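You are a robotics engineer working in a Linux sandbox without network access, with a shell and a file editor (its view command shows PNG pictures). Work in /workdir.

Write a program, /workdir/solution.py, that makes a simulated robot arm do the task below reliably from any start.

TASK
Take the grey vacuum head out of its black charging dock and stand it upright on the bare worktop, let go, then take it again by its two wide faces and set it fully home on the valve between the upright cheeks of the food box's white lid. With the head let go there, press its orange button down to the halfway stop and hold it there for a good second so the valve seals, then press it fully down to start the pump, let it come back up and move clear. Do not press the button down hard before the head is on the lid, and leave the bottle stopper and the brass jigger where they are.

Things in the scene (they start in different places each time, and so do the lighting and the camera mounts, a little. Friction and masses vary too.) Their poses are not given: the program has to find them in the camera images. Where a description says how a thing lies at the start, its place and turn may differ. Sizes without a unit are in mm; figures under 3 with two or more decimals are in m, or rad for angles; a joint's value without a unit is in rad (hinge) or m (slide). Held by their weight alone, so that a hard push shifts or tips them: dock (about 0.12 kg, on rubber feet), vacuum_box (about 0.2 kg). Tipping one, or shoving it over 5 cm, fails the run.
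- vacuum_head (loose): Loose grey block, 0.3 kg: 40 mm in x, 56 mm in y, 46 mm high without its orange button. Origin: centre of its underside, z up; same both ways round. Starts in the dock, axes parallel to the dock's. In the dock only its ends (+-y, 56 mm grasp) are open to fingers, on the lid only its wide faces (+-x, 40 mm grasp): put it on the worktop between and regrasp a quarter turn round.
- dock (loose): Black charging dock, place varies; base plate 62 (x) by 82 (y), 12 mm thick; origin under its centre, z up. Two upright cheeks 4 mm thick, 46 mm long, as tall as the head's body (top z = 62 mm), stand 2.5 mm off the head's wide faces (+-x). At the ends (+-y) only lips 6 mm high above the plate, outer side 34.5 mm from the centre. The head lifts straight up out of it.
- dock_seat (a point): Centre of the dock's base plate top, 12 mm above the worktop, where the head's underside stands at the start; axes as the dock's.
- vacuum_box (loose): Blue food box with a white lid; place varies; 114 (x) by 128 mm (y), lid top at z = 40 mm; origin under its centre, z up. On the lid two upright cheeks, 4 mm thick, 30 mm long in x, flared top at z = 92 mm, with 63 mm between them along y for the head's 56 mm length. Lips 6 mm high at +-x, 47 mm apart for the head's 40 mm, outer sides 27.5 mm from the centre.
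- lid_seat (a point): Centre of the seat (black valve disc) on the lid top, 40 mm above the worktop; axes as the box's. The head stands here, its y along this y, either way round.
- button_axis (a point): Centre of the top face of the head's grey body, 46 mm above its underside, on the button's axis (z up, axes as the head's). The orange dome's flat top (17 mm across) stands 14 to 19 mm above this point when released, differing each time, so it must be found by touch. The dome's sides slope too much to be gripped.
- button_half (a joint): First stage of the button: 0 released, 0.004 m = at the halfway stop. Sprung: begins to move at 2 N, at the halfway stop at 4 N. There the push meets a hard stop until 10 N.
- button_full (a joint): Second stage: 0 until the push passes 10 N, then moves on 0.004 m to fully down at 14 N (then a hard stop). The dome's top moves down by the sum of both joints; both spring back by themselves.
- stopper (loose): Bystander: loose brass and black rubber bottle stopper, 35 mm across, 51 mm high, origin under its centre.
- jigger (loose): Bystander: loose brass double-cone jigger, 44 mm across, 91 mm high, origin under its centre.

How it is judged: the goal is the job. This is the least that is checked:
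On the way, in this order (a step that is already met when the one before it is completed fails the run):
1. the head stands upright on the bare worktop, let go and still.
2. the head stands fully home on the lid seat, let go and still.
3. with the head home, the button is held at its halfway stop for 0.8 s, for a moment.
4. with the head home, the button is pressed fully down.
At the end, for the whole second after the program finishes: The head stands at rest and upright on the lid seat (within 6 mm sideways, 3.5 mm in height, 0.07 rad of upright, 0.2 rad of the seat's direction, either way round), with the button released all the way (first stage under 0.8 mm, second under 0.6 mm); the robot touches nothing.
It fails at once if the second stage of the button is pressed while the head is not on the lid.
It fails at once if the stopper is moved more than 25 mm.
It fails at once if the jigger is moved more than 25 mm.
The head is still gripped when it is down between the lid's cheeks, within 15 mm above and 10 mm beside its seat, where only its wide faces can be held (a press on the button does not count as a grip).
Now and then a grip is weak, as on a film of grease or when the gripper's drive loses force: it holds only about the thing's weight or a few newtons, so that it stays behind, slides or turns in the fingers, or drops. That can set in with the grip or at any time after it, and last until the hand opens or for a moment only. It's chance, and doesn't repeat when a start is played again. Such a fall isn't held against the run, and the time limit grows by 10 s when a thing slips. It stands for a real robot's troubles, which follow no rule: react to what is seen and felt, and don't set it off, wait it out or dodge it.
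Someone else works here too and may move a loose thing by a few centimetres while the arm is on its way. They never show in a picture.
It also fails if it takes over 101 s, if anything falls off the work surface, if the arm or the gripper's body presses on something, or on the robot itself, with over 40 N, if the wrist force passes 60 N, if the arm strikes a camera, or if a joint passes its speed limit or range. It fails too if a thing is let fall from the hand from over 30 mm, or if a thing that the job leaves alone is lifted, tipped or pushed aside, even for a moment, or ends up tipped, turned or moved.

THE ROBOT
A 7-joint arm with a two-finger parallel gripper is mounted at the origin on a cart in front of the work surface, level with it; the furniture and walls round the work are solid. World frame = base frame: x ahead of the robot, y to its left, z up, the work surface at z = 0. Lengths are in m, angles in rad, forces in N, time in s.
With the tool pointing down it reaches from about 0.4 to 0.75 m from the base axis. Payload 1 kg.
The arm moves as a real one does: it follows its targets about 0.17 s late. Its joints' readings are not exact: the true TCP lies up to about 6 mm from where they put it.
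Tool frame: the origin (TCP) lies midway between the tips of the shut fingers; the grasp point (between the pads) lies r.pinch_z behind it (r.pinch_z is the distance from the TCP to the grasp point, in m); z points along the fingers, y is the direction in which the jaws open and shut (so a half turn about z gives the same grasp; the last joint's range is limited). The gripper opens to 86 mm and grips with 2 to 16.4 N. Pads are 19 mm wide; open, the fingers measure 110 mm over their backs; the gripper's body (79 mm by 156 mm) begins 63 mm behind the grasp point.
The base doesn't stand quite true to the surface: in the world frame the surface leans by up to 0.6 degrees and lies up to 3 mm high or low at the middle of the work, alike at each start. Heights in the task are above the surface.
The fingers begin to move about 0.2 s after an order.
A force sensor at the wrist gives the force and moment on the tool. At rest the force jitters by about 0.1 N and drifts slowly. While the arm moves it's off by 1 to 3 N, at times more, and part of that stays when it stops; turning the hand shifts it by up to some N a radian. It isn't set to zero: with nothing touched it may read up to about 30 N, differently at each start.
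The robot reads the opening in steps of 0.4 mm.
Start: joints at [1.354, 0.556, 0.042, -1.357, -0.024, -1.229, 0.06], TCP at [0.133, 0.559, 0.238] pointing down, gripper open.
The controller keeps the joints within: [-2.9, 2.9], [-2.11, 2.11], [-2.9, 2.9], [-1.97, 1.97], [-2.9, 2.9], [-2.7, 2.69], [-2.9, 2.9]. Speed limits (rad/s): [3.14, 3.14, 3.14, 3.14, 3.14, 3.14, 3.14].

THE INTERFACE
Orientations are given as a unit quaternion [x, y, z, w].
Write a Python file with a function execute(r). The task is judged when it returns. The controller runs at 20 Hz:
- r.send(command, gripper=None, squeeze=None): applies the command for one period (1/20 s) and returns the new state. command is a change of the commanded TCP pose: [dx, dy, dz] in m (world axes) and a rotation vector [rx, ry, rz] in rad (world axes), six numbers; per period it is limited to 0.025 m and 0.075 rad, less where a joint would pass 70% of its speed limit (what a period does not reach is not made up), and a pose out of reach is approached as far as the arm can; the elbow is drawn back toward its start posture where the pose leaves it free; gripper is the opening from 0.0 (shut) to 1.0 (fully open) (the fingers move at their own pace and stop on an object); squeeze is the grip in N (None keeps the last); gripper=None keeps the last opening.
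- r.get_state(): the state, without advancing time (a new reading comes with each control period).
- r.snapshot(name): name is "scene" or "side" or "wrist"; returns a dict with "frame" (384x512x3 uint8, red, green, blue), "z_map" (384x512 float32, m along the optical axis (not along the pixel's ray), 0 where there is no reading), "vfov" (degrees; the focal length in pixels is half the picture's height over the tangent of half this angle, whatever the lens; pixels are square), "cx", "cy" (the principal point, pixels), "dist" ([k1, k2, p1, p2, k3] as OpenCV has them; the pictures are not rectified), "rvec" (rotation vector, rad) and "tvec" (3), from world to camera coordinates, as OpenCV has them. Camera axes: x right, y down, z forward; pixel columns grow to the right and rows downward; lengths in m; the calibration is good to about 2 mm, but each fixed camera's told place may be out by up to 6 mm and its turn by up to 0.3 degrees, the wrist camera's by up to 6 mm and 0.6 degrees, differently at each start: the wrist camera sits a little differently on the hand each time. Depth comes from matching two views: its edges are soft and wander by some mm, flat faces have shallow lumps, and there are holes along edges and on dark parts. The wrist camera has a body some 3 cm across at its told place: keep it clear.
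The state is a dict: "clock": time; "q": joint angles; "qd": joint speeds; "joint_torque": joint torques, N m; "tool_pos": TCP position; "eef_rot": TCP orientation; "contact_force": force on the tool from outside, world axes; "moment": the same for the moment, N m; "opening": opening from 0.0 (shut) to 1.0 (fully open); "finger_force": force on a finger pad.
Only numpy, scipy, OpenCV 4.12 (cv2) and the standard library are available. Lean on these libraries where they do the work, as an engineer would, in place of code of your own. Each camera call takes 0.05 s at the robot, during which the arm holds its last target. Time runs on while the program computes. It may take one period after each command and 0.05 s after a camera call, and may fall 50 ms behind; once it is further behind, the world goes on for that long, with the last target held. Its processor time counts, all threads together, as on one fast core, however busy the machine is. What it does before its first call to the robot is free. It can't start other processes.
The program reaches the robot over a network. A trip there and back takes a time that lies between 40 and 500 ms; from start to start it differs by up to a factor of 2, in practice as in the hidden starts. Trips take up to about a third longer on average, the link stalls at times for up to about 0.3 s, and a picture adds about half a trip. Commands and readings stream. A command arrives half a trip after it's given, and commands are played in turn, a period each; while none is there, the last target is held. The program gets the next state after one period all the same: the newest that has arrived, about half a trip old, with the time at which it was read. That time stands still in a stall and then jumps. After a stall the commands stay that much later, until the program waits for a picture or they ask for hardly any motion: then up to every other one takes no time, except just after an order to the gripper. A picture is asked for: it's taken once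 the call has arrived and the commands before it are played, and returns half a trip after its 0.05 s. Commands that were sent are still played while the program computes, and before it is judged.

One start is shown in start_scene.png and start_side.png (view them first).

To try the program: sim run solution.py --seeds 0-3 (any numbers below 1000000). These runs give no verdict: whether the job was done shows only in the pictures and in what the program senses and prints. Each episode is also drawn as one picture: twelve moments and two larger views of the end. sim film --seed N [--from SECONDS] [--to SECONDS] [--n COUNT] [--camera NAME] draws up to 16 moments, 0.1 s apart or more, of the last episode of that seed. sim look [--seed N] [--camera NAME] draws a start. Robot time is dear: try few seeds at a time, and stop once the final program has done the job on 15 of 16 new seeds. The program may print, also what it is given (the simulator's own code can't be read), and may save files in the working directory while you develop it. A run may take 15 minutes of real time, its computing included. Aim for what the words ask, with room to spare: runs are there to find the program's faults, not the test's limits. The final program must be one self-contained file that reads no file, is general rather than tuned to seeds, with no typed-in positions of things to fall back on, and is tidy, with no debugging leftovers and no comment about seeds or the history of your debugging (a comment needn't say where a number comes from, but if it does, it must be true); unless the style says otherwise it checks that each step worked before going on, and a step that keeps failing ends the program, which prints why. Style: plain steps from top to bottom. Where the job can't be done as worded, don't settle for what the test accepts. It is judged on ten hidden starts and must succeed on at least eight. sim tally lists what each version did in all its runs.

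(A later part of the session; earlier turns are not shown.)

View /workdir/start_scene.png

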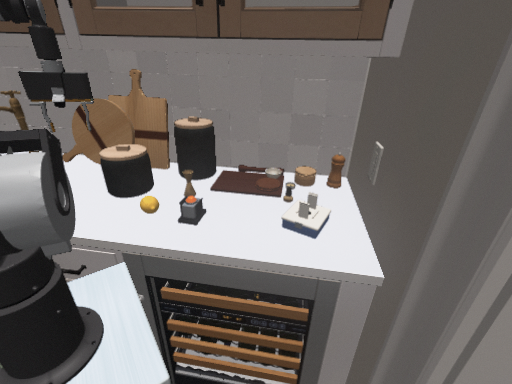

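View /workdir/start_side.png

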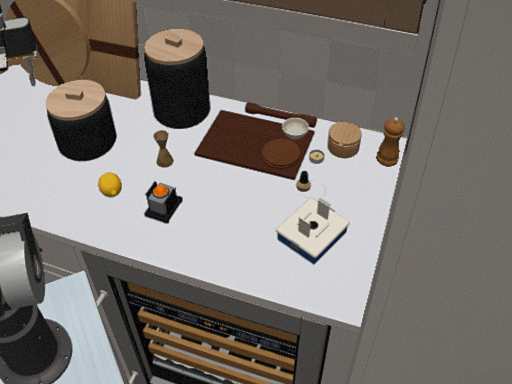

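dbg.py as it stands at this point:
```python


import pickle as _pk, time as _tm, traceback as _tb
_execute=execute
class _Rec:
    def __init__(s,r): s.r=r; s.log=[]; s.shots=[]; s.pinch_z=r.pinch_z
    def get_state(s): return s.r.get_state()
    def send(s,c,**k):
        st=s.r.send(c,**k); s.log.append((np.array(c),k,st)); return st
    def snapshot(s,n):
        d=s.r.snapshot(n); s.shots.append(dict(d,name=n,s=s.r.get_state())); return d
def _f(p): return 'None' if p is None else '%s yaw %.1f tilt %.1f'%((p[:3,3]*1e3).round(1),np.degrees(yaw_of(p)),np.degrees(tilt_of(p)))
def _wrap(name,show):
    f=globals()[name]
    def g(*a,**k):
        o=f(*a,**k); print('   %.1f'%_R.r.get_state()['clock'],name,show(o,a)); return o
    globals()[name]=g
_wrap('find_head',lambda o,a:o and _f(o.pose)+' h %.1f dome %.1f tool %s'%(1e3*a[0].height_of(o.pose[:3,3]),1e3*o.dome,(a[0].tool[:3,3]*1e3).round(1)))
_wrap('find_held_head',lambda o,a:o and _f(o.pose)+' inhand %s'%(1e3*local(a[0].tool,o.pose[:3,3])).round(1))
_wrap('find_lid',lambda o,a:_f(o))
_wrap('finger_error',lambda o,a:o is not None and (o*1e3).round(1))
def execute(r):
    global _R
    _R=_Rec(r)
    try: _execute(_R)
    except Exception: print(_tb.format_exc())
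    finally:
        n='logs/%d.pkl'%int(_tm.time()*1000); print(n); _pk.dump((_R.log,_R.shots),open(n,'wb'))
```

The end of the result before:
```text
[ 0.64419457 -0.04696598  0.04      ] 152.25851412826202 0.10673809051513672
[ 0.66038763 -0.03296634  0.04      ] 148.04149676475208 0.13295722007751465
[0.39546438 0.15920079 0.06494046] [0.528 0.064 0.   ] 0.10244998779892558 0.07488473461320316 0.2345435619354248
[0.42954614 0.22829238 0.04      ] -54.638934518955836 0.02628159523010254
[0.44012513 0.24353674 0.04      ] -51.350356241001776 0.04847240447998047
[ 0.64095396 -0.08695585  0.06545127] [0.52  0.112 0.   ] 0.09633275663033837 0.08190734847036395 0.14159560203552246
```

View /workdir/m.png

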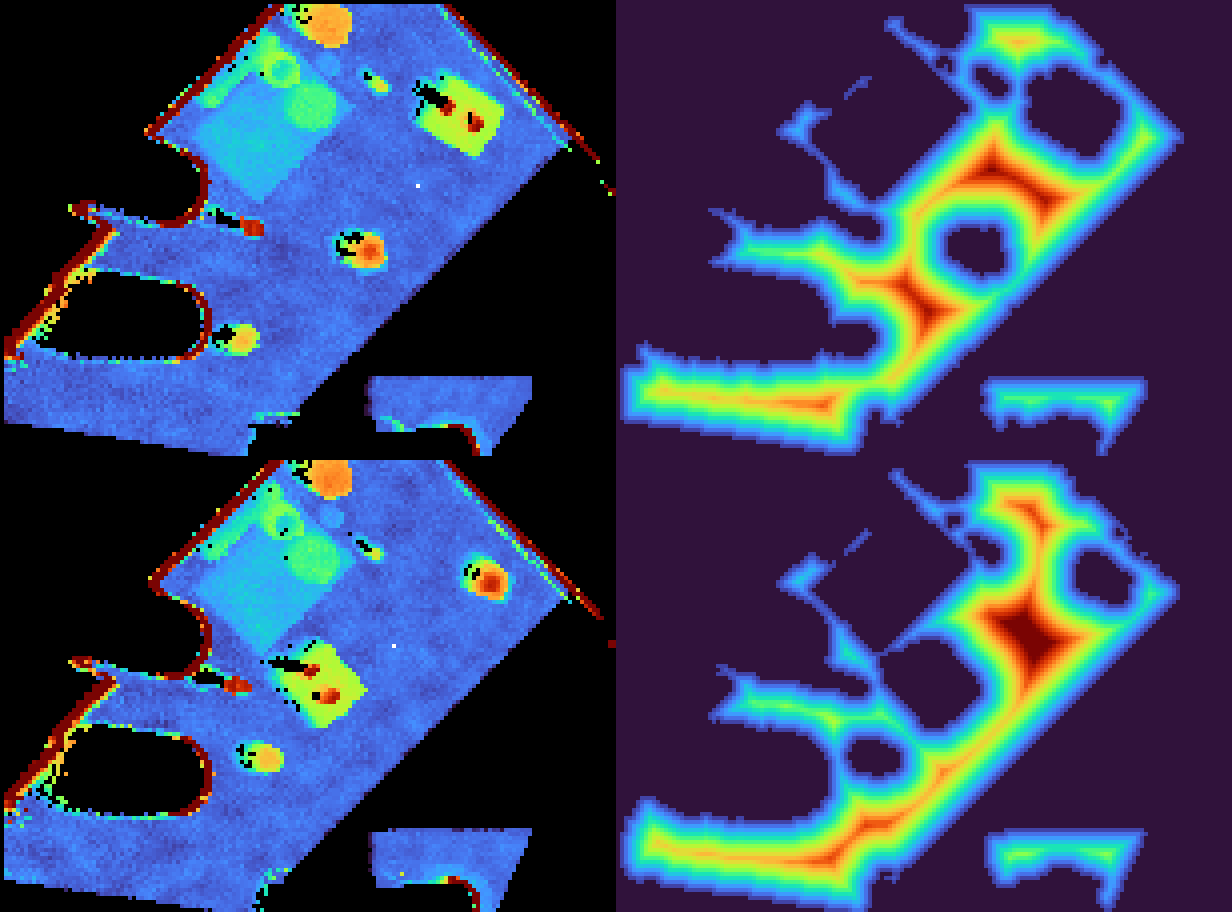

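```bash
cd /workdir; cat solution.py dbg.py > dev.py; sim run dev.py --seeds 0
```

```text
seed 0: ran (64.0 s, 0.7 s of it while the program computed)
  peaks (forces smoothed over 0.04 s; joint_speed as a share of its limit): {'wrist_N': 16.04, 'joint_speed': 0.35}
  printed:
       1.2 finger_error [-3.2  2.6 -3. ]
       4.8 find_head [400.3 159.1  12.6] yaw 105.8 tilt 1.2 h 12.5 dome 16.2 tool [396.4 159.  125.7]
       6.9 find_head [402.  159.8  12.8] yaw 106.5 tilt 1.1 h 12.5 dome 16.3 tool [399.9 159.   98.2]
      9.4 s  the jaws stopped at 53 mm; trying again
       12.2 find_head [401.4 161.2  12.9] yaw 106.6 tilt 1.1 h 12.6 dome 16.2 tool [402.  159.1 124.7]
       14.7 find_head [400.1 159.2  12.6] yaw 105.8 tilt 0.9 h 12.4 dome 16.3 tool [401.8 161.1  99.1]
       18.4 find_held_head [396.8 164.   21.8] yaw 97.2 tilt 6.5 inhand [ 5.5 -1.1 16.3]
       21.6 find_held_head [521.7  66.3 103.7] yaw 106.4 tilt 6.7 inhand [-0.7 -1.6 15.7]
       29.3 find_head [520.1  73.4  -0.8] yaw 97.0 tilt 0.7 h 0.1 dome 16.3 tool [520.2  72.3  87.8]
       31.9 find_head [518.3  71.7  -0.9] yaw 96.7 tilt 0.3 h 0.2 dome 16.2 tool [517.9  73.3  85.7]
       35.5 find_held_head [518.2  71.7   9. ] yaw 97.3 tilt 0.6 inhand [-0.4 -1.6 14.9]
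       38.3 find_held_head [536.1 175.2 103.4] yaw 97.3 tilt 0.5 inhand [-0.3 -1.8 14.7]
       45.6 find_head [ 5.381e+02  1.786e+02 -1.000e-01] yaw 97.5 tilt 0.8 h 0.1 dome 16.2 tool [537.2 178.2  86.2]
       48.1 find_head [ 5.361e+02  1.768e+02 -3.000e-01] yaw 96.6 tilt 0.6 h 0.1 dome 16.3 tool [537.6 178.3  88.4]
       51.9 find_held_head [534.9 176.7   9.8] yaw 97.3 tilt 0.6 inhand [-0.5 -1.7 14.4]
       54.8 find_held_head [544.1  64.9 103.9] yaw 97.4 tilt 0.1 inhand [-0.6 -1.7 14.3]
       62.6 find_head [545.8  65.7  -1. ] yaw 96.3 tilt 0.7 h 0.2 dome 16.3 tool [544.1  63.8  84.7]
     62.6 s  stopped: the head could not be stood on the worktop
    logs/1799218243178.pkl
seed 0 drawn, picture: /workdir/pics/film_4_0.png
1 run
```

```bash
cd /workdir; cat > v.py <<'E'
import sys,pickle,glob,cv2,numpy as np
from scipy.spatial.transform import Rotation as R
np.set_printoptions(precision=2,suppress=True,linewidth=200)
f=sys.argv[1] if sys.argv[1]!='last' else sorted(glob.glob('logs/*'))[-1]
log,sh=pickle.load(open(f,'rb'));a,b=float(sys.argv[2]),float(sys.argv[3]);st=int(sys.argv[4]) if len(sys.argv)>4 else 2
for c,k,s in log[::st] if st else []:
    if a<=s['clock']<=b:
        M=R.from_quat(s['eef_rot']).as_matrix(); print('%.2f'%s['clock'],c[:3]*1e3,(s['tool_pos']*1e3).round(1),'yaw %.1f tilt %.1f'%(np.degrees(np.arctan2(M[1,0],M[0,0])),np.degrees(np.arccos(-M[2,2]))),s['contact_force'].round(1),'w %.1f ff %.1f'%(s['opening']*86,s['finger_force']),s['q'][[2,3,6]])
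ims=[]
for d in sh:
    if a<=d['s']['clock']<=b:
        im=cv2.convertScaleAbs(d['frame'][...,::-1],alpha=1.4);cv2.putText(im,'%.1f'%d['s']['clock'],(5,20),0,.7,(0,255,0),2);ims.append(im)
ims=ims[:12]
if ims:
    while len(ims)%3: ims.append(ims[0]*0)
    cv2.imwrite('m.png',np.vstack([np.hstack(ims[i:i+3]) for i in range(0,len(ims),3)]))
E
python3 v.py last 6.5 33 4
```

View /workdir/m.png

```text
6.58 [0. 0. 0.] [399.7 159.   98. ] yaw 15.9 tilt 0.1 [  6.8  11.3 -20.3] w 67.9 ff 0.0 [-0.45 -1.85 -0.2 ]
7.09 [ 0.46  0.19 -2.11] [400.1 159.1  98.4] yaw 15.8 tilt 0.0 [  6.7  11.6 -20.4] w 67.9 ff 0.0 [-0.46 -1.85 -0.2 ]
7.29 [ 0.    0.   -0.86] [400.8 159.   96. ] yaw 16.0 tilt 0.1 [  6.6  11.6 -20.5] w 67.9 ff 0.0 [-0.46 -1.85 -0.21]
7.49 [ 0.    0.   -3.15] [402.9 160.4  91.3] yaw 16.5 tilt 0.1 [  7.1  11.6 -19.8] w 67.9 ff 0.0 [-0.45 -1.85 -0.22]
7.69 [ 0.    0.   -3.44] [403.8 160.8  84.2] yaw 16.5 tilt 0.2 [  6.7  11.7 -19.8] w 67.9 ff 0.0 [-0.44 -1.85 -0.22]
7.89 [ 0.    0.   -3.44] [402.5 160.   70.8] yaw 16.5 tilt 0.0 [  7.5  11.8 -19.8] w 67.9 ff 0.0 [-0.42 -1.87 -0.24]
8.09 [ 0.    0.   -3.44] [402.2 159.8  57. ] yaw 16.5 tilt 0.0 [  7.   11.8 -19.8] w 67.9 ff 0.0 [-0.41 -1.88 -0.25]
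8.29 [ 0.    0.   -1.43] [402.1 159.9  43.3] yaw 16.5 tilt 0.0 [  7.5  11.4 -20.3] w 67.9 ff 0.0 [-0.39 -1.88 -0.27]
8.49 [0. 0. 0.] [401.8 159.7  32.4] yaw 16.5 tilt 0.1 [  7.1  11.5 -20.1] w 67.9 ff 0.0 [-0.38 -1.89 -0.28]
8.68 [0. 0. 0.] [402.  159.8  29.1] yaw 16.5 tilt 0.0 [  7.   11.3 -20.4] w 67.9 ff 0.0 [-0.37 -1.89 -0.28]
8.89 [0. 0. 0.] [402.  159.9  28.8] yaw 16.5 tilt 0.0 [  7.   11.4 -20.1] w 67.9 ff 0.0 [-0.37 -1.89 -0.28]
9.09 [0. 0. 0.] [401.9 159.8  28.6] yaw 16.5 tilt 0.0 [  6.8  11.4 -20.1] w 67.9 ff 0.0 [-0.37 -1.89 -0.28]
9.29 [0. 0. 0.] [402.2 159.2  28.6] yaw 16.4 tilt 0.0 [  7.5  10.3 -20.4] w 53.4 ff 16.3 [-0.37 -1.89 -0.28]
9.45 [0. 0. 0.] [402.2 159.2  28.6] yaw 16.4 tilt 0.0 [  7.5  10.1 -20.4] w 53.4 ff 16.3 [-0.37 -1.89 -0.28]
9.69 [0. 0. 0.] [402.2 159.3  28.6] yaw 16.4 tilt 0.0 [  7.6  10.4 -20.3] w 53.4 ff 16.3 [-0.37 -1.89 -0.28]
9.89 [0. 0. 0.] [402.1 159.5  28.6] yaw 16.4 tilt 0.0 [  6.9  11.1 -20.2] w 78.0 ff 0.0 [-0.37 -1.89 -0.28]
10.09 [0. 0. 0.] [402.  159.5  28.6] yaw 16.4 tilt 0.0 [  7.   11.1 -20. ] w 81.2 ff 0.0 [-0.37 -1.89 -0.28]
10.29 [0.   0.   6.62] [402.  159.5  28.6] yaw 16.5 tilt 0.0 [  7.2  11.  -20.1] w 81.6 ff 0.0 [-0.37 -1.89 -0.28]
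10.49 [0.   0.   6.62] [396.9 159.3  30.5] yaw 16.4 tilt 0.9 [  7.2  11.  -21.6] w 81.6 ff 0.0 [-0.38 -1.89 -0.28]
10.69 [0.   0.   4.73] [399.9 158.8  56.8] yaw 16.4 tilt 0.3 [  8.1  10.9 -19.3] w 81.6 ff 0.0 [-0.41 -1.88 -0.25]
10.89 [0.   0.   2.58] [400.5 159.8  83.3] yaw 16.5 tilt 0.2 [  7.5  10.9 -20.1] w 81.6 ff 0.0 [-0.44 -1.86 -0.23]
11.09 [0.   0.   3.87] [401.1 159.8  97.5] yaw 16.5 tilt 0.1 [  7.1  10.8 -20.7] w 81.6 ff 0.0 [-0.46 -1.85 -0.21]
11.29 [ 0.06 -0.16 -0.  ] [401.4 159.6 110.5] yaw 16.5 tilt 0.1 [  6.5  11.  -20.5] w 81.6 ff 0.0 [-0.47 -1.83 -0.2 ]
11.49 [0. 0. 0.] [402.2 160.  122.7] yaw 16.5 tilt 0.1 [  7.   11.6 -20.8] w 81.6 ff 0.0 [-0.48 -1.82 -0.19]
11.69 [0. 0. 0.] [401.8 159.3 124.4] yaw 16.5 tilt 0.0 [  6.9  11.4 -20.1] w 81.6 ff 0.0 [-0.48 -1.82 -0.19]
12.20 [0. 0. 0.] [402.  159.3 124.8] yaw 16.5 tilt 0.0 [  7.3  11.5 -20.4] w 81.6 ff 0.0 [-0.48 -1.82 -0.19]
12.40 [-0.01  0.03 -0.45] [402.  159.3 124.8] yaw 16.5 tilt 0.0 [  7.1  11.5 -20.4] w 81.6 ff 0.0 [-0.48 -1.82 -0.19]
12.60 [-0.03  0.07 -0.96] [403.1 158.5 125.8] yaw 18.8 tilt 0.2 [  7.2  11.9 -19.9] w 83.7 ff 0.0 [-0.48 -1.82 -0.22]
12.80 [-0.03  0.08 -1.06] [404.9 160.  124.2] yaw 27.3 tilt 0.3 [  6.6  11.9 -20.2] w 84.1 ff 0.0 [-0.44 -1.83 -0.34]
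13.00 [-0.03  0.08 -1.06] [404.8 160.  120.3] yaw 40.4 tilt 0.3 [  7.   11.1 -19.9] w 84.1 ff 0.0 [-0.38 -1.85 -0.53]
13.20 [-0.03  0.08 -1.06] [404.8 160.1 116.1] yaw 54.8 tilt 0.3 [  6.4  12.  -19.6] w 84.1 ff 0.0 [-0.32 -1.87 -0.74]
13.40 [-0.03  0.08 -1.06] [404.7 160.3 111.9] yaw 69.3 tilt 0.3 [  6.5  12.2 -20.3] w 84.1 ff 0.0 [-0.26 -1.89 -0.95]
13.60 [-0.02  0.05 -0.7 ] [404.7 160.5 107.7] yaw 83.8 tilt 0.3 [  5.9  12.4 -20.9] w 84.1 ff 0.0 [-0.2  -1.91 -1.16]
13.80 [-0.01  0.01 -0.19] [404.6 160.7 103.9] yaw 96.8 tilt 0.4 [  5.3  11.3 -19.4] w 84.1 ff 0.0 [-0.16 -1.93 -1.36]
13.99 [0. 0. 0.] [404.6 160.8 101.8] yaw 104.0 tilt 0.4 [  5.   12.3 -19.3] w 84.1 ff 0.0 [-0.14 -1.93 -1.47]
14.20 [0. 0. 0.] [402.9 161.4 100. ] yaw 106.2 tilt 0.2 [  5.5  12.2 -20.1] w 84.1 ff 0.0 [-0.13 -1.94 -1.51]
14.40 [0. 0. 0.] [401.9 161.2  99.3] yaw 106.5 tilt 0.1 [  5.7  11.9 -20.2] w 84.1 ff 0.0 [-0.13 -1.94 -1.51]
14.88 [-0.35 -0.53 -2.11] [401.4 161.2  98.9] yaw 106.6 tilt 0.0 [  5.6  12.  -20.2] w 84.1 ff 0.0 [-0.12 -1.94 -1.51]
15.07 [-0.  -0.  -0.8] [402.5 161.9  97.8] yaw 106.5 tilt 0.4 [  5.5  12.3 -19.3] w 84.1 ff 0.0 [-0.13 -1.94 -1.52]
15.28 [-0.   -0.   -2.92] [400.8 159.4  91.5] yaw 105.9 tilt 0.1 [  5.7  12.  -20.1] w 84.1 ff 0.0 [-0.14 -1.95 -1.53]
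15.47 [-0.   -0.   -3.32] [400.5 159.5  83.9] yaw 105.8 tilt 0.1 [  5.4  12.  -19.9] w 84.1 ff 0.0 [-0.15 -1.95 -1.54]
15.68 [-0.   -0.   -3.32] [400.  159.5  71.3] yaw 105.8 tilt 0.0 [  6.4  12.1 -20.3] w 84.1 ff 0.0 [-0.17 -1.95 -1.56]
15.88 [-0.   -0.   -3.32] [399.9 159.4  58.1] yaw 105.8 tilt 0.0 [  5.8  12.2 -20.2] w 84.1 ff 0.0 [-0.18 -1.95 -1.59]
16.07 [-0.   -0.   -1.86] [400.  159.4  45.4] yaw 105.8 tilt 0.0 [  5.9  12.  -19.9] w 84.1 ff 0.0 [-0.19 -1.96 -1.61]
16.27 [0. 0. 0.] [399.8 159.3  33.8] yaw 105.8 tilt 0.1 [  5.7  11.8 -20.3] w 84.1 ff 0.0 [-0.2  -1.96 -1.63]
16.40 [0. 0. 0.] [399.8 159.2  30. ] yaw 105.8 tilt 0.1 [  5.   11.8 -20.1] w 84.1 ff 0.0 [-0.2  -1.96 -1.64]
16.68 [0. 0. 0.] [400.1 159.3  28.7] yaw 105.8 tilt 0.0 [  5.6  12.3 -20.1] w 84.1 ff 0.0 [-0.2  -1.96 -1.64]
16.88 [0. 0. 0.] [400.  159.2  28.5] yaw 105.8 tilt 0.0 [  5.7  12.3 -20.2] w 84.1 ff 0.0 [-0.2  -1.96 -1.64]
17.07 [0. 0. 0.] [400.  159.2  28.5] yaw 105.8 tilt 0.0 [  5.6  12.3 -20.2] w 67.1 ff 0.0 [-0.2  -1.96 -1.64]
17.27 [0. 0. 0.] [400.6 159.4  28.5] yaw 105.8 tilt 0.1 [  6.   12.7 -21.1] w 56.3 ff 16.4 [-0.2  -1.96 -1.64]
17.48 [-0.   -0.    2.14] [400.6 159.5  28.5] yaw 105.8 tilt 0.1 [  6.2  12.5 -20.7] w 56.3 ff 16.4 [-0.2  -1.96 -1.64]
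17.68 [0. 0. 0.] [396.5 158.   29. ] yaw 105.8 tilt 0.6 [  5.2  12.5 -24.6] w 56.3 ff 16.4 [-0.2  -1.96 -1.64]
17.88 [0. 0. 0.] [396.1 157.7  35.3] yaw 105.7 tilt 0.5 [  5.6  12.4 -24.1] w 56.3 ff 16.4 [-0.21 -1.96 -1.64]
18.07 [0. 0. 0.] [398.6 158.7  37.5] yaw 105.8 tilt 0.2 [  5.9  12.6 -23.6] w 56.3 ff 16.4 [-0.21 -1.95 -1.64]
18.56 [0.   0.   0.45] [399.7 159.1  38.3] yaw 105.8 tilt 0.1 [  5.4  12.  -23.7] w 56.3 ff 16.4 [-0.21 -1.95 -1.64]
18.76 [0.   0.   4.08] [399.8 159.2  38.7] yaw 105.8 tilt 0.1 [  5.5  12.1 -24. ] w 56.3 ff 16.4 [-0.21 -1.95 -1.64]
18.96 [0.   0.   4.99] [399.5 158.9  46.6] yaw 105.8 tilt 0.1 [  5.7  12.3 -24.3] w 56.3 ff 16.4 [-0.21 -1.95 -1.63]
19.16 [0.   0.   4.99] [399.9 159.2  63.9] yaw 105.8 tilt 0.0 [  4.7  12.  -23.7] w 56.3 ff 16.4 [-0.23 -1.94 -1.62]
19.36 [0.   0.   4.99] [399.9 159.2  83.5] yaw 105.8 tilt 0.0 [  5.1  11.6 -25.3] w 56.3 ff 16.4 [-0.24 -1.92 -1.61]
19.56 [0.   0.   1.36] [399.8 159.2 103.2] yaw 105.8 tilt 0.0 [  5.9  11.9 -23.9] w 56.3 ff 16.4 [-0.25 -1.91 -1.6 ]
19.75 [ 3.69 -2.73  0.  ] [400.2 159.3 117. ] yaw 105.8 tilt 0.1 [  5.1  12.  -23.4] w 56.3 ff 16.4 [-0.26 -1.89 -1.59]
19.96 [ 7.74 -5.73  0.  ] [402.6 158.3 121.3] yaw 105.9 tilt 0.1 [  4.3  12.6 -23.9] w 56.3 ff 16.4 [-0.26 -1.88 -1.59]
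20.16 [ 7.74 -5.73  0.  ] [425.7 142.3 123.1] yaw 105.9 tilt 1.3 [  5.2  10.9 -23.6] w 56.3 ff 16.4 [-0.27 -1.84 -1.61]
20.37 [ 7.74 -5.73  0.  ] [456.5 118.2 121.5] yaw 105.7 tilt 3.0 [  5.1  11.4 -23.4] w 56.3 ff 16.4 [-0.27 -1.77 -1.64]
20.56 [ 3.69 -2.73  0.  ] [486.   94.8 121.5] yaw 105.5 tilt 4.7 [  5.6  12.6 -24.3] w 56.3 ff 16.4 [-0.27 -1.71 -1.66]
20.76 [0. 0. 0.] [512.3  71.7 121.8] yaw 105.2 tilt 6.3 [  5.5  11.1 -24.8] w 56.3 ff 16.4 [-0.27 -1.65 -1.67]
20.96 [0. 0. 0.] [520.2  69.1 120.9] yaw 105.7 tilt 6.5 [  5.6  12.1 -24. ] w 56.3 ff 16.4 [-0.25 -1.63 -1.67]
21.16 [0. 0. 0.] [521.3  69.  120. ] yaw 105.8 tilt 6.6 [  5.3  12.1 -23.9] w 56.3 ff 16.4 [-0.24 -1.63 -1.66]
21.57 [0. 0. 0.] [523.4  69.1 121. ] yaw 105.7 tilt 6.6 [  6.   12.7 -24. ] w 56.3 ff 16.4 [-0.22 -1.63 -1.65]
21.77 [-0.02  0.04 -1.21] [522.3  68.9 121. ] yaw 105.7 tilt 6.6 [  5.8  12.6 -24. ] w 56.3 ff 16.4 [-0.22 -1.63 -1.65]
21.97 [-0.05  0.09 -2.58] [522.1  69.  119.4] yaw 105.5 tilt 6.4 [  5.4  12.5 -23.9] w 56.3 ff 16.4 [-0.21 -1.64 -1.64]
22.17 [-0.07  0.12 -3.44] [523.  69. 116.] yaw 105.0 tilt 6.1 [  5.3  12.5 -23.8] w 56.3 ff 16.4 [-0.2  -1.64 -1.64]
22.37 [-0.07  0.12 -3.44] [522.   69.3 102.8] yaw 104.0 tilt 5.3 [  5.2  13.3 -24.1] w 56.3 ff 16.4 [-0.19 -1.65 -1.63]
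22.57 [-0.07  0.12 -3.44] [521.6  69.7  87.9] yaw 102.8 tilt 4.4 [  5.4  12.2 -23.3] w 56.3 ff 16.4 [-0.17 -1.66 -1.62]
22.77 [-0.07  0.12 -3.44] [521.2  70.4  73.8] yaw 101.5 tilt 3.5 [  5.4  12.1 -23.2] w 56.3 ff 16.4 [-0.16 -1.67 -1.62]
22.97 [-0.07  0.12 -3.44] [520.9  70.9  60. ] yaw 100.3 tilt 2.6 [  4.8  12.1 -24. ] w 56.3 ff 16.4 [-0.14 -1.68 -1.61]
23.17 [-0.06  0.1  -2.93] [520.6  71.4  46.2] yaw 99.1 tilt 1.8 [  5.   12.7 -23.9] w 56.3 ff 16.4 [-0.13 -1.69 -1.61]
23.37 [-0.03  0.06 -1.55] [520.2  71.8  32.7] yaw 97.9 tilt 0.9 [  5.9  12.7 -23.5] w 56.3 ff 16.4 [-0.11 -1.7  -1.6 ]
23.57 [-0.    0.01 -0.17] [520.   72.1  23. ] yaw 97.0 tilt 0.4 [  6.3  12.1 -24. ] w 56.3 ff 16.4 [-0.1 -1.7 -1.6]
23.77 [0. 0. 0.] [519.9  72.4  18.6] yaw 96.6 tilt 0.4 [  5.6  12.3 -23.6] w 56.3 ff 16.4 [-0.09 -1.71 -1.6 ]
23.97 [0. 0. 0.] [519.9  72.9  17.8] yaw 96.5 tilt 0.4 [  5.8  12.2 -23.9] w 56.3 ff 16.4 [-0.09 -1.71 -1.6 ]
24.06 [-0.  -0.  -0.3] [519.7  73.1  17.6] yaw 96.4 tilt 0.4 [  5.7  12.2 -24.2] w 56.3 ff 16.4 [-0.09 -1.71 -1.59]
24.37 [-0.  -0.  -0.3] [519.7  72.6  17.2] yaw 96.5 tilt 0.4 [  5.8  12.2 -23.8] w 56.3 ff 16.4 [-0.09 -1.71 -1.59]
24.57 [-0.  -0.  -0.3] [519.9  72.6  17. ] yaw 96.5 tilt 0.4 [  5.9  12.3 -23.7] w 56.3 ff 16.4 [-0.09 -1.71 -1.59]
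24.77 [-0.  -0.  -0.3] [520.2  72.6  16.3] yaw 96.5 tilt 0.4 [  5.5  12.1 -23.7] w 56.3 ff 16.4 [-0.08 -1.71 -1.59]
24.97 [-0.  -0.  -0.3] [519.8  72.5  15. ] yaw 96.5 tilt 0.4 [  4.9  12.6 -21.1] w 56.3 ff 16.4 [-0.08 -1.71 -1.59]
25.17 [0.   0.   0.89] [519.8  72.5  15. ] yaw 96.5 tilt 0.3 [  3.2  13.1 -12.6] w 56.3 ff 16.4 [-0.08 -1.71 -1.58]
25.37 [0. 0. 0.] [519.8  72.6  14.9] yaw 96.5 tilt 0.3 [ 2.  13.6 -6.8] w 56.3 ff 16.4 [-0.08 -1.71 -1.58]
25.57 [0. 0. 0.] [519.8  72.6  14.9] yaw 96.5 tilt 0.3 [ 1.7 13.6 -5.4] w 56.3 ff 16.4 [-0.08 -1.71 -1.58]
25.77 [0. 0. 0.] [520.9  72.5  12.6] yaw 96.6 tilt 0.4 [  6.5  12.8 -20.3] w 62.4 ff 0.0 [-0.07 -1.71 -1.58]
25.97 [0. 0. 0.] [518.8  72.1  12.4] yaw 96.5 tilt 0.2 [  4.6  11.9 -20.3] w 83.7 ff 0.0 [-0.07 -1.72 -1.58]
26.17 [0.   0.   2.84] [519.5  72.3  12.5] yaw 96.5 tilt 0.3 [  5.9  12.1 -20.5] w 84.5 ff 0.0 [-0.07 -1.72 -1.58]
26.37 [0.   0.   6.62] [520.2  72.5  13.7] yaw 96.5 tilt 0.4 [  5.8  11.7 -20.2] w 84.5 ff 0.0 [-0.07 -1.72 -1.57]
26.57 [0.   0.   6.62] [519.1  72.4  15.2] yaw 96.5 tilt 0.3 [  5.7  11.8 -20.8] w 84.5 ff 0.0 [-0.07 -1.72 -1.57]
26.77 [0.   0.   0.95] [516.5  72.2  30.9] yaw 96.5 tilt 0.2 [  5.4  11.6 -20.7] w 84.5 ff 0.0 [-0.07 -1.72 -1.57]
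26.92 [-0. -0.  0.] [518.4  72.9  50.5] yaw 96.5 tilt 0.3 [  5.8  12.8 -20.7] w 84.5 ff 0.0 [-0.07 -1.71 -1.57]
27.17 [-0.03 -0.02  0.  ] [520.5  72.3  79.5] yaw 96.5 tilt 0.5 [  5.6  12.  -19.6] w 84.5 ff 0.0 [-0.07 -1.69 -1.56]
27.37 [-0.06 -0.03  0.  ] [519.5  72.3  83.9] yaw 96.4 tilt 0.3 [  5.8  12.1 -20.6] w 84.5 ff 0.0 [-0.07 -1.69 -1.56]
27.57 [-0.06 -0.03  0.  ] [520.2  71.6  85.8] yaw 93.6 tilt 0.4 [  5.8  12.5 -20.3] w 84.5 ff 0.0 [-0.08 -1.68 -1.51]
27.77 [-0.06 -0.03  0.  ] [521.5  72.1  89.5] yaw 84.5 tilt 0.8 [  6.   12.6 -19.7] w 84.5 ff 0.0 [-0.12 -1.67 -1.38]
27.96 [-0.06 -0.03  0.  ] [520.9  72.3  89.2] yaw 71.7 tilt 0.7 [  6.5  11.9 -20.5] w 84.5 ff 0.0 [-0.17 -1.65 -1.19]
28.17 [-0.06 -0.03  0.  ] [520.5  72.4  89.1] yaw 56.8 tilt 0.6 [  7.2  12.8 -20.6] w 84.5 ff 0.0 [-0.22 -1.64 -0.97]
28.37 [-0.03 -0.02  0.  ] [520.3  72.4  89. ] yaw 42.4 tilt 0.6 [  6.5  12.3 -19.8] w 84.5 ff 0.0 [-0.27 -1.62 -0.76]
28.42 [-0. -0.  0.] [520.2  72.4  89. ] yaw 38.8 tilt 0.5 [  5.8  11.6 -19.5] w 84.5 ff 0.0 [-0.28 -1.62 -0.7 ]
28.77 [0. 0. 0.] [519.8  72.6  88.7] yaw 15.7 tilt 0.4 [  6.7  11.  -20.2] w 84.5 ff 0.0 [-0.35 -1.6  -0.35]
29.39 [0.   0.   0.04] [518.8  71.9  84.2] yaw 7.2 tilt 0.1 [  6.8  11.3 -20.4] w 84.5 ff 0.0 [-0.33 -1.6  -0.19]
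29.59 [ 0.    0.01 -0.  ] [518.6  71.6  84.4] yaw 7.2 tilt 0.0 [  6.8  11.5 -20.2] w 84.5 ff 0.0 [-0.32 -1.61 -0.18]
29.79 [ 0.    0.04 -0.  ] [518.5  71.6  85. ] yaw 7.6 tilt 0.0 [  7.   11.8 -20.4] w 84.1 ff 0.0 [-0.3  -1.61 -0.17]
29.99 [ 0.    0.06 -0.  ] [518.4  71.6  85.1] yaw 12.8 tilt 0.0 [  7.3  12.2 -20.7] w 84.1 ff 0.0 [-0.26 -1.63 -0.23]
30.15 [ 0.    0.06 -0.  ] [518.4  71.5  85.1] yaw 21.3 tilt 0.0 [  6.4  11.4 -19.8] w 84.1 ff 0.0 [-0.21 -1.64 -0.35]
30.39 [ 0.    0.06 -0.  ] [518.5  71.1  85.5] yaw 35.7 tilt 0.0 [  7.4  12.  -20.6] w 84.1 ff 0.0 [-0.14 -1.66 -0.54]
30.59 [ 0.    0.06 -0.  ] [518.5  71.7  85.3] yaw 44.2 tilt 0.0 [  7.4  11.7 -20.4] w 84.1 ff 0.0 [-0.1  -1.68 -0.66]
30.79 [ 0.    0.05 -0.  ] [518.5  71.6  85.4] yaw 57.5 tilt 0.0 [  6.1  12.9 -19.7] w 84.1 ff 0.0 [-0.04 -1.69 -0.85]
30.99 [ 0.    0.02 -0.  ] [518.5  71.6  85.5] yaw 71.8 tilt 0.0 [  6.1  12.5 -19.5] w 84.1 ff 0.0 [ 0.03 -1.71 -1.05]
31.19 [0. 0. 0.] [518.6  71.6  85.6] yaw 85.3 tilt 0.0 [  5.9  12.4 -20.1] w 84.1 ff 0.0 [ 0.08 -1.73 -1.25]
31.39 [0. 0. 0.] [518.7  71.6  85.7] yaw 93.7 tilt 0.0 [  5.4  12.3 -20.1] w 84.1 ff 0.0 [ 0.11 -1.74 -1.37]
31.93 [0. 0. 0.] [517.   72.5  86. ] yaw 96.9 tilt 0.1 [  5.4  12.1 -20.5] w 84.1 ff 0.0 [ 0.1  -1.74 -1.43]
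32.12 [ 0.33 -0.2  -2.11] [518.8  73.2  86.7] yaw 97.0 tilt 0.1 [  5.8  12.4 -19.7] w 84.1 ff 0.0 [ 0.1  -1.74 -1.44]
32.33 [-0.    0.   -1.34] [519.1  72.8  80.4] yaw 96.8 tilt 0.0 [  5.7  11.8 -20.7] w 84.1 ff 0.0 [ 0.09 -1.74 -1.44]
32.52 [-0.    0.   -3.35] [519.8  72.5  75.9] yaw 96.7 tilt 0.0 [  5.8  12.3 -19.8] w 84.1 ff 0.0 [ 0.08 -1.73 -1.45]
32.73 [-0.    0.   -3.35] [521.3  72.7  67.9] yaw 96.7 tilt 0.2 [  6.1  12.4 -19.2] w 84.1 ff 0.0 [ 0.07 -1.73 -1.45]
32.92 [-0.    0.   -3.35] [522.5  72.9  55.9] yaw 96.7 tilt 0.3 [  5.6  12.1 -20. ] w 84.1 ff 0.0 [ 0.06 -1.74 -1.45]
```

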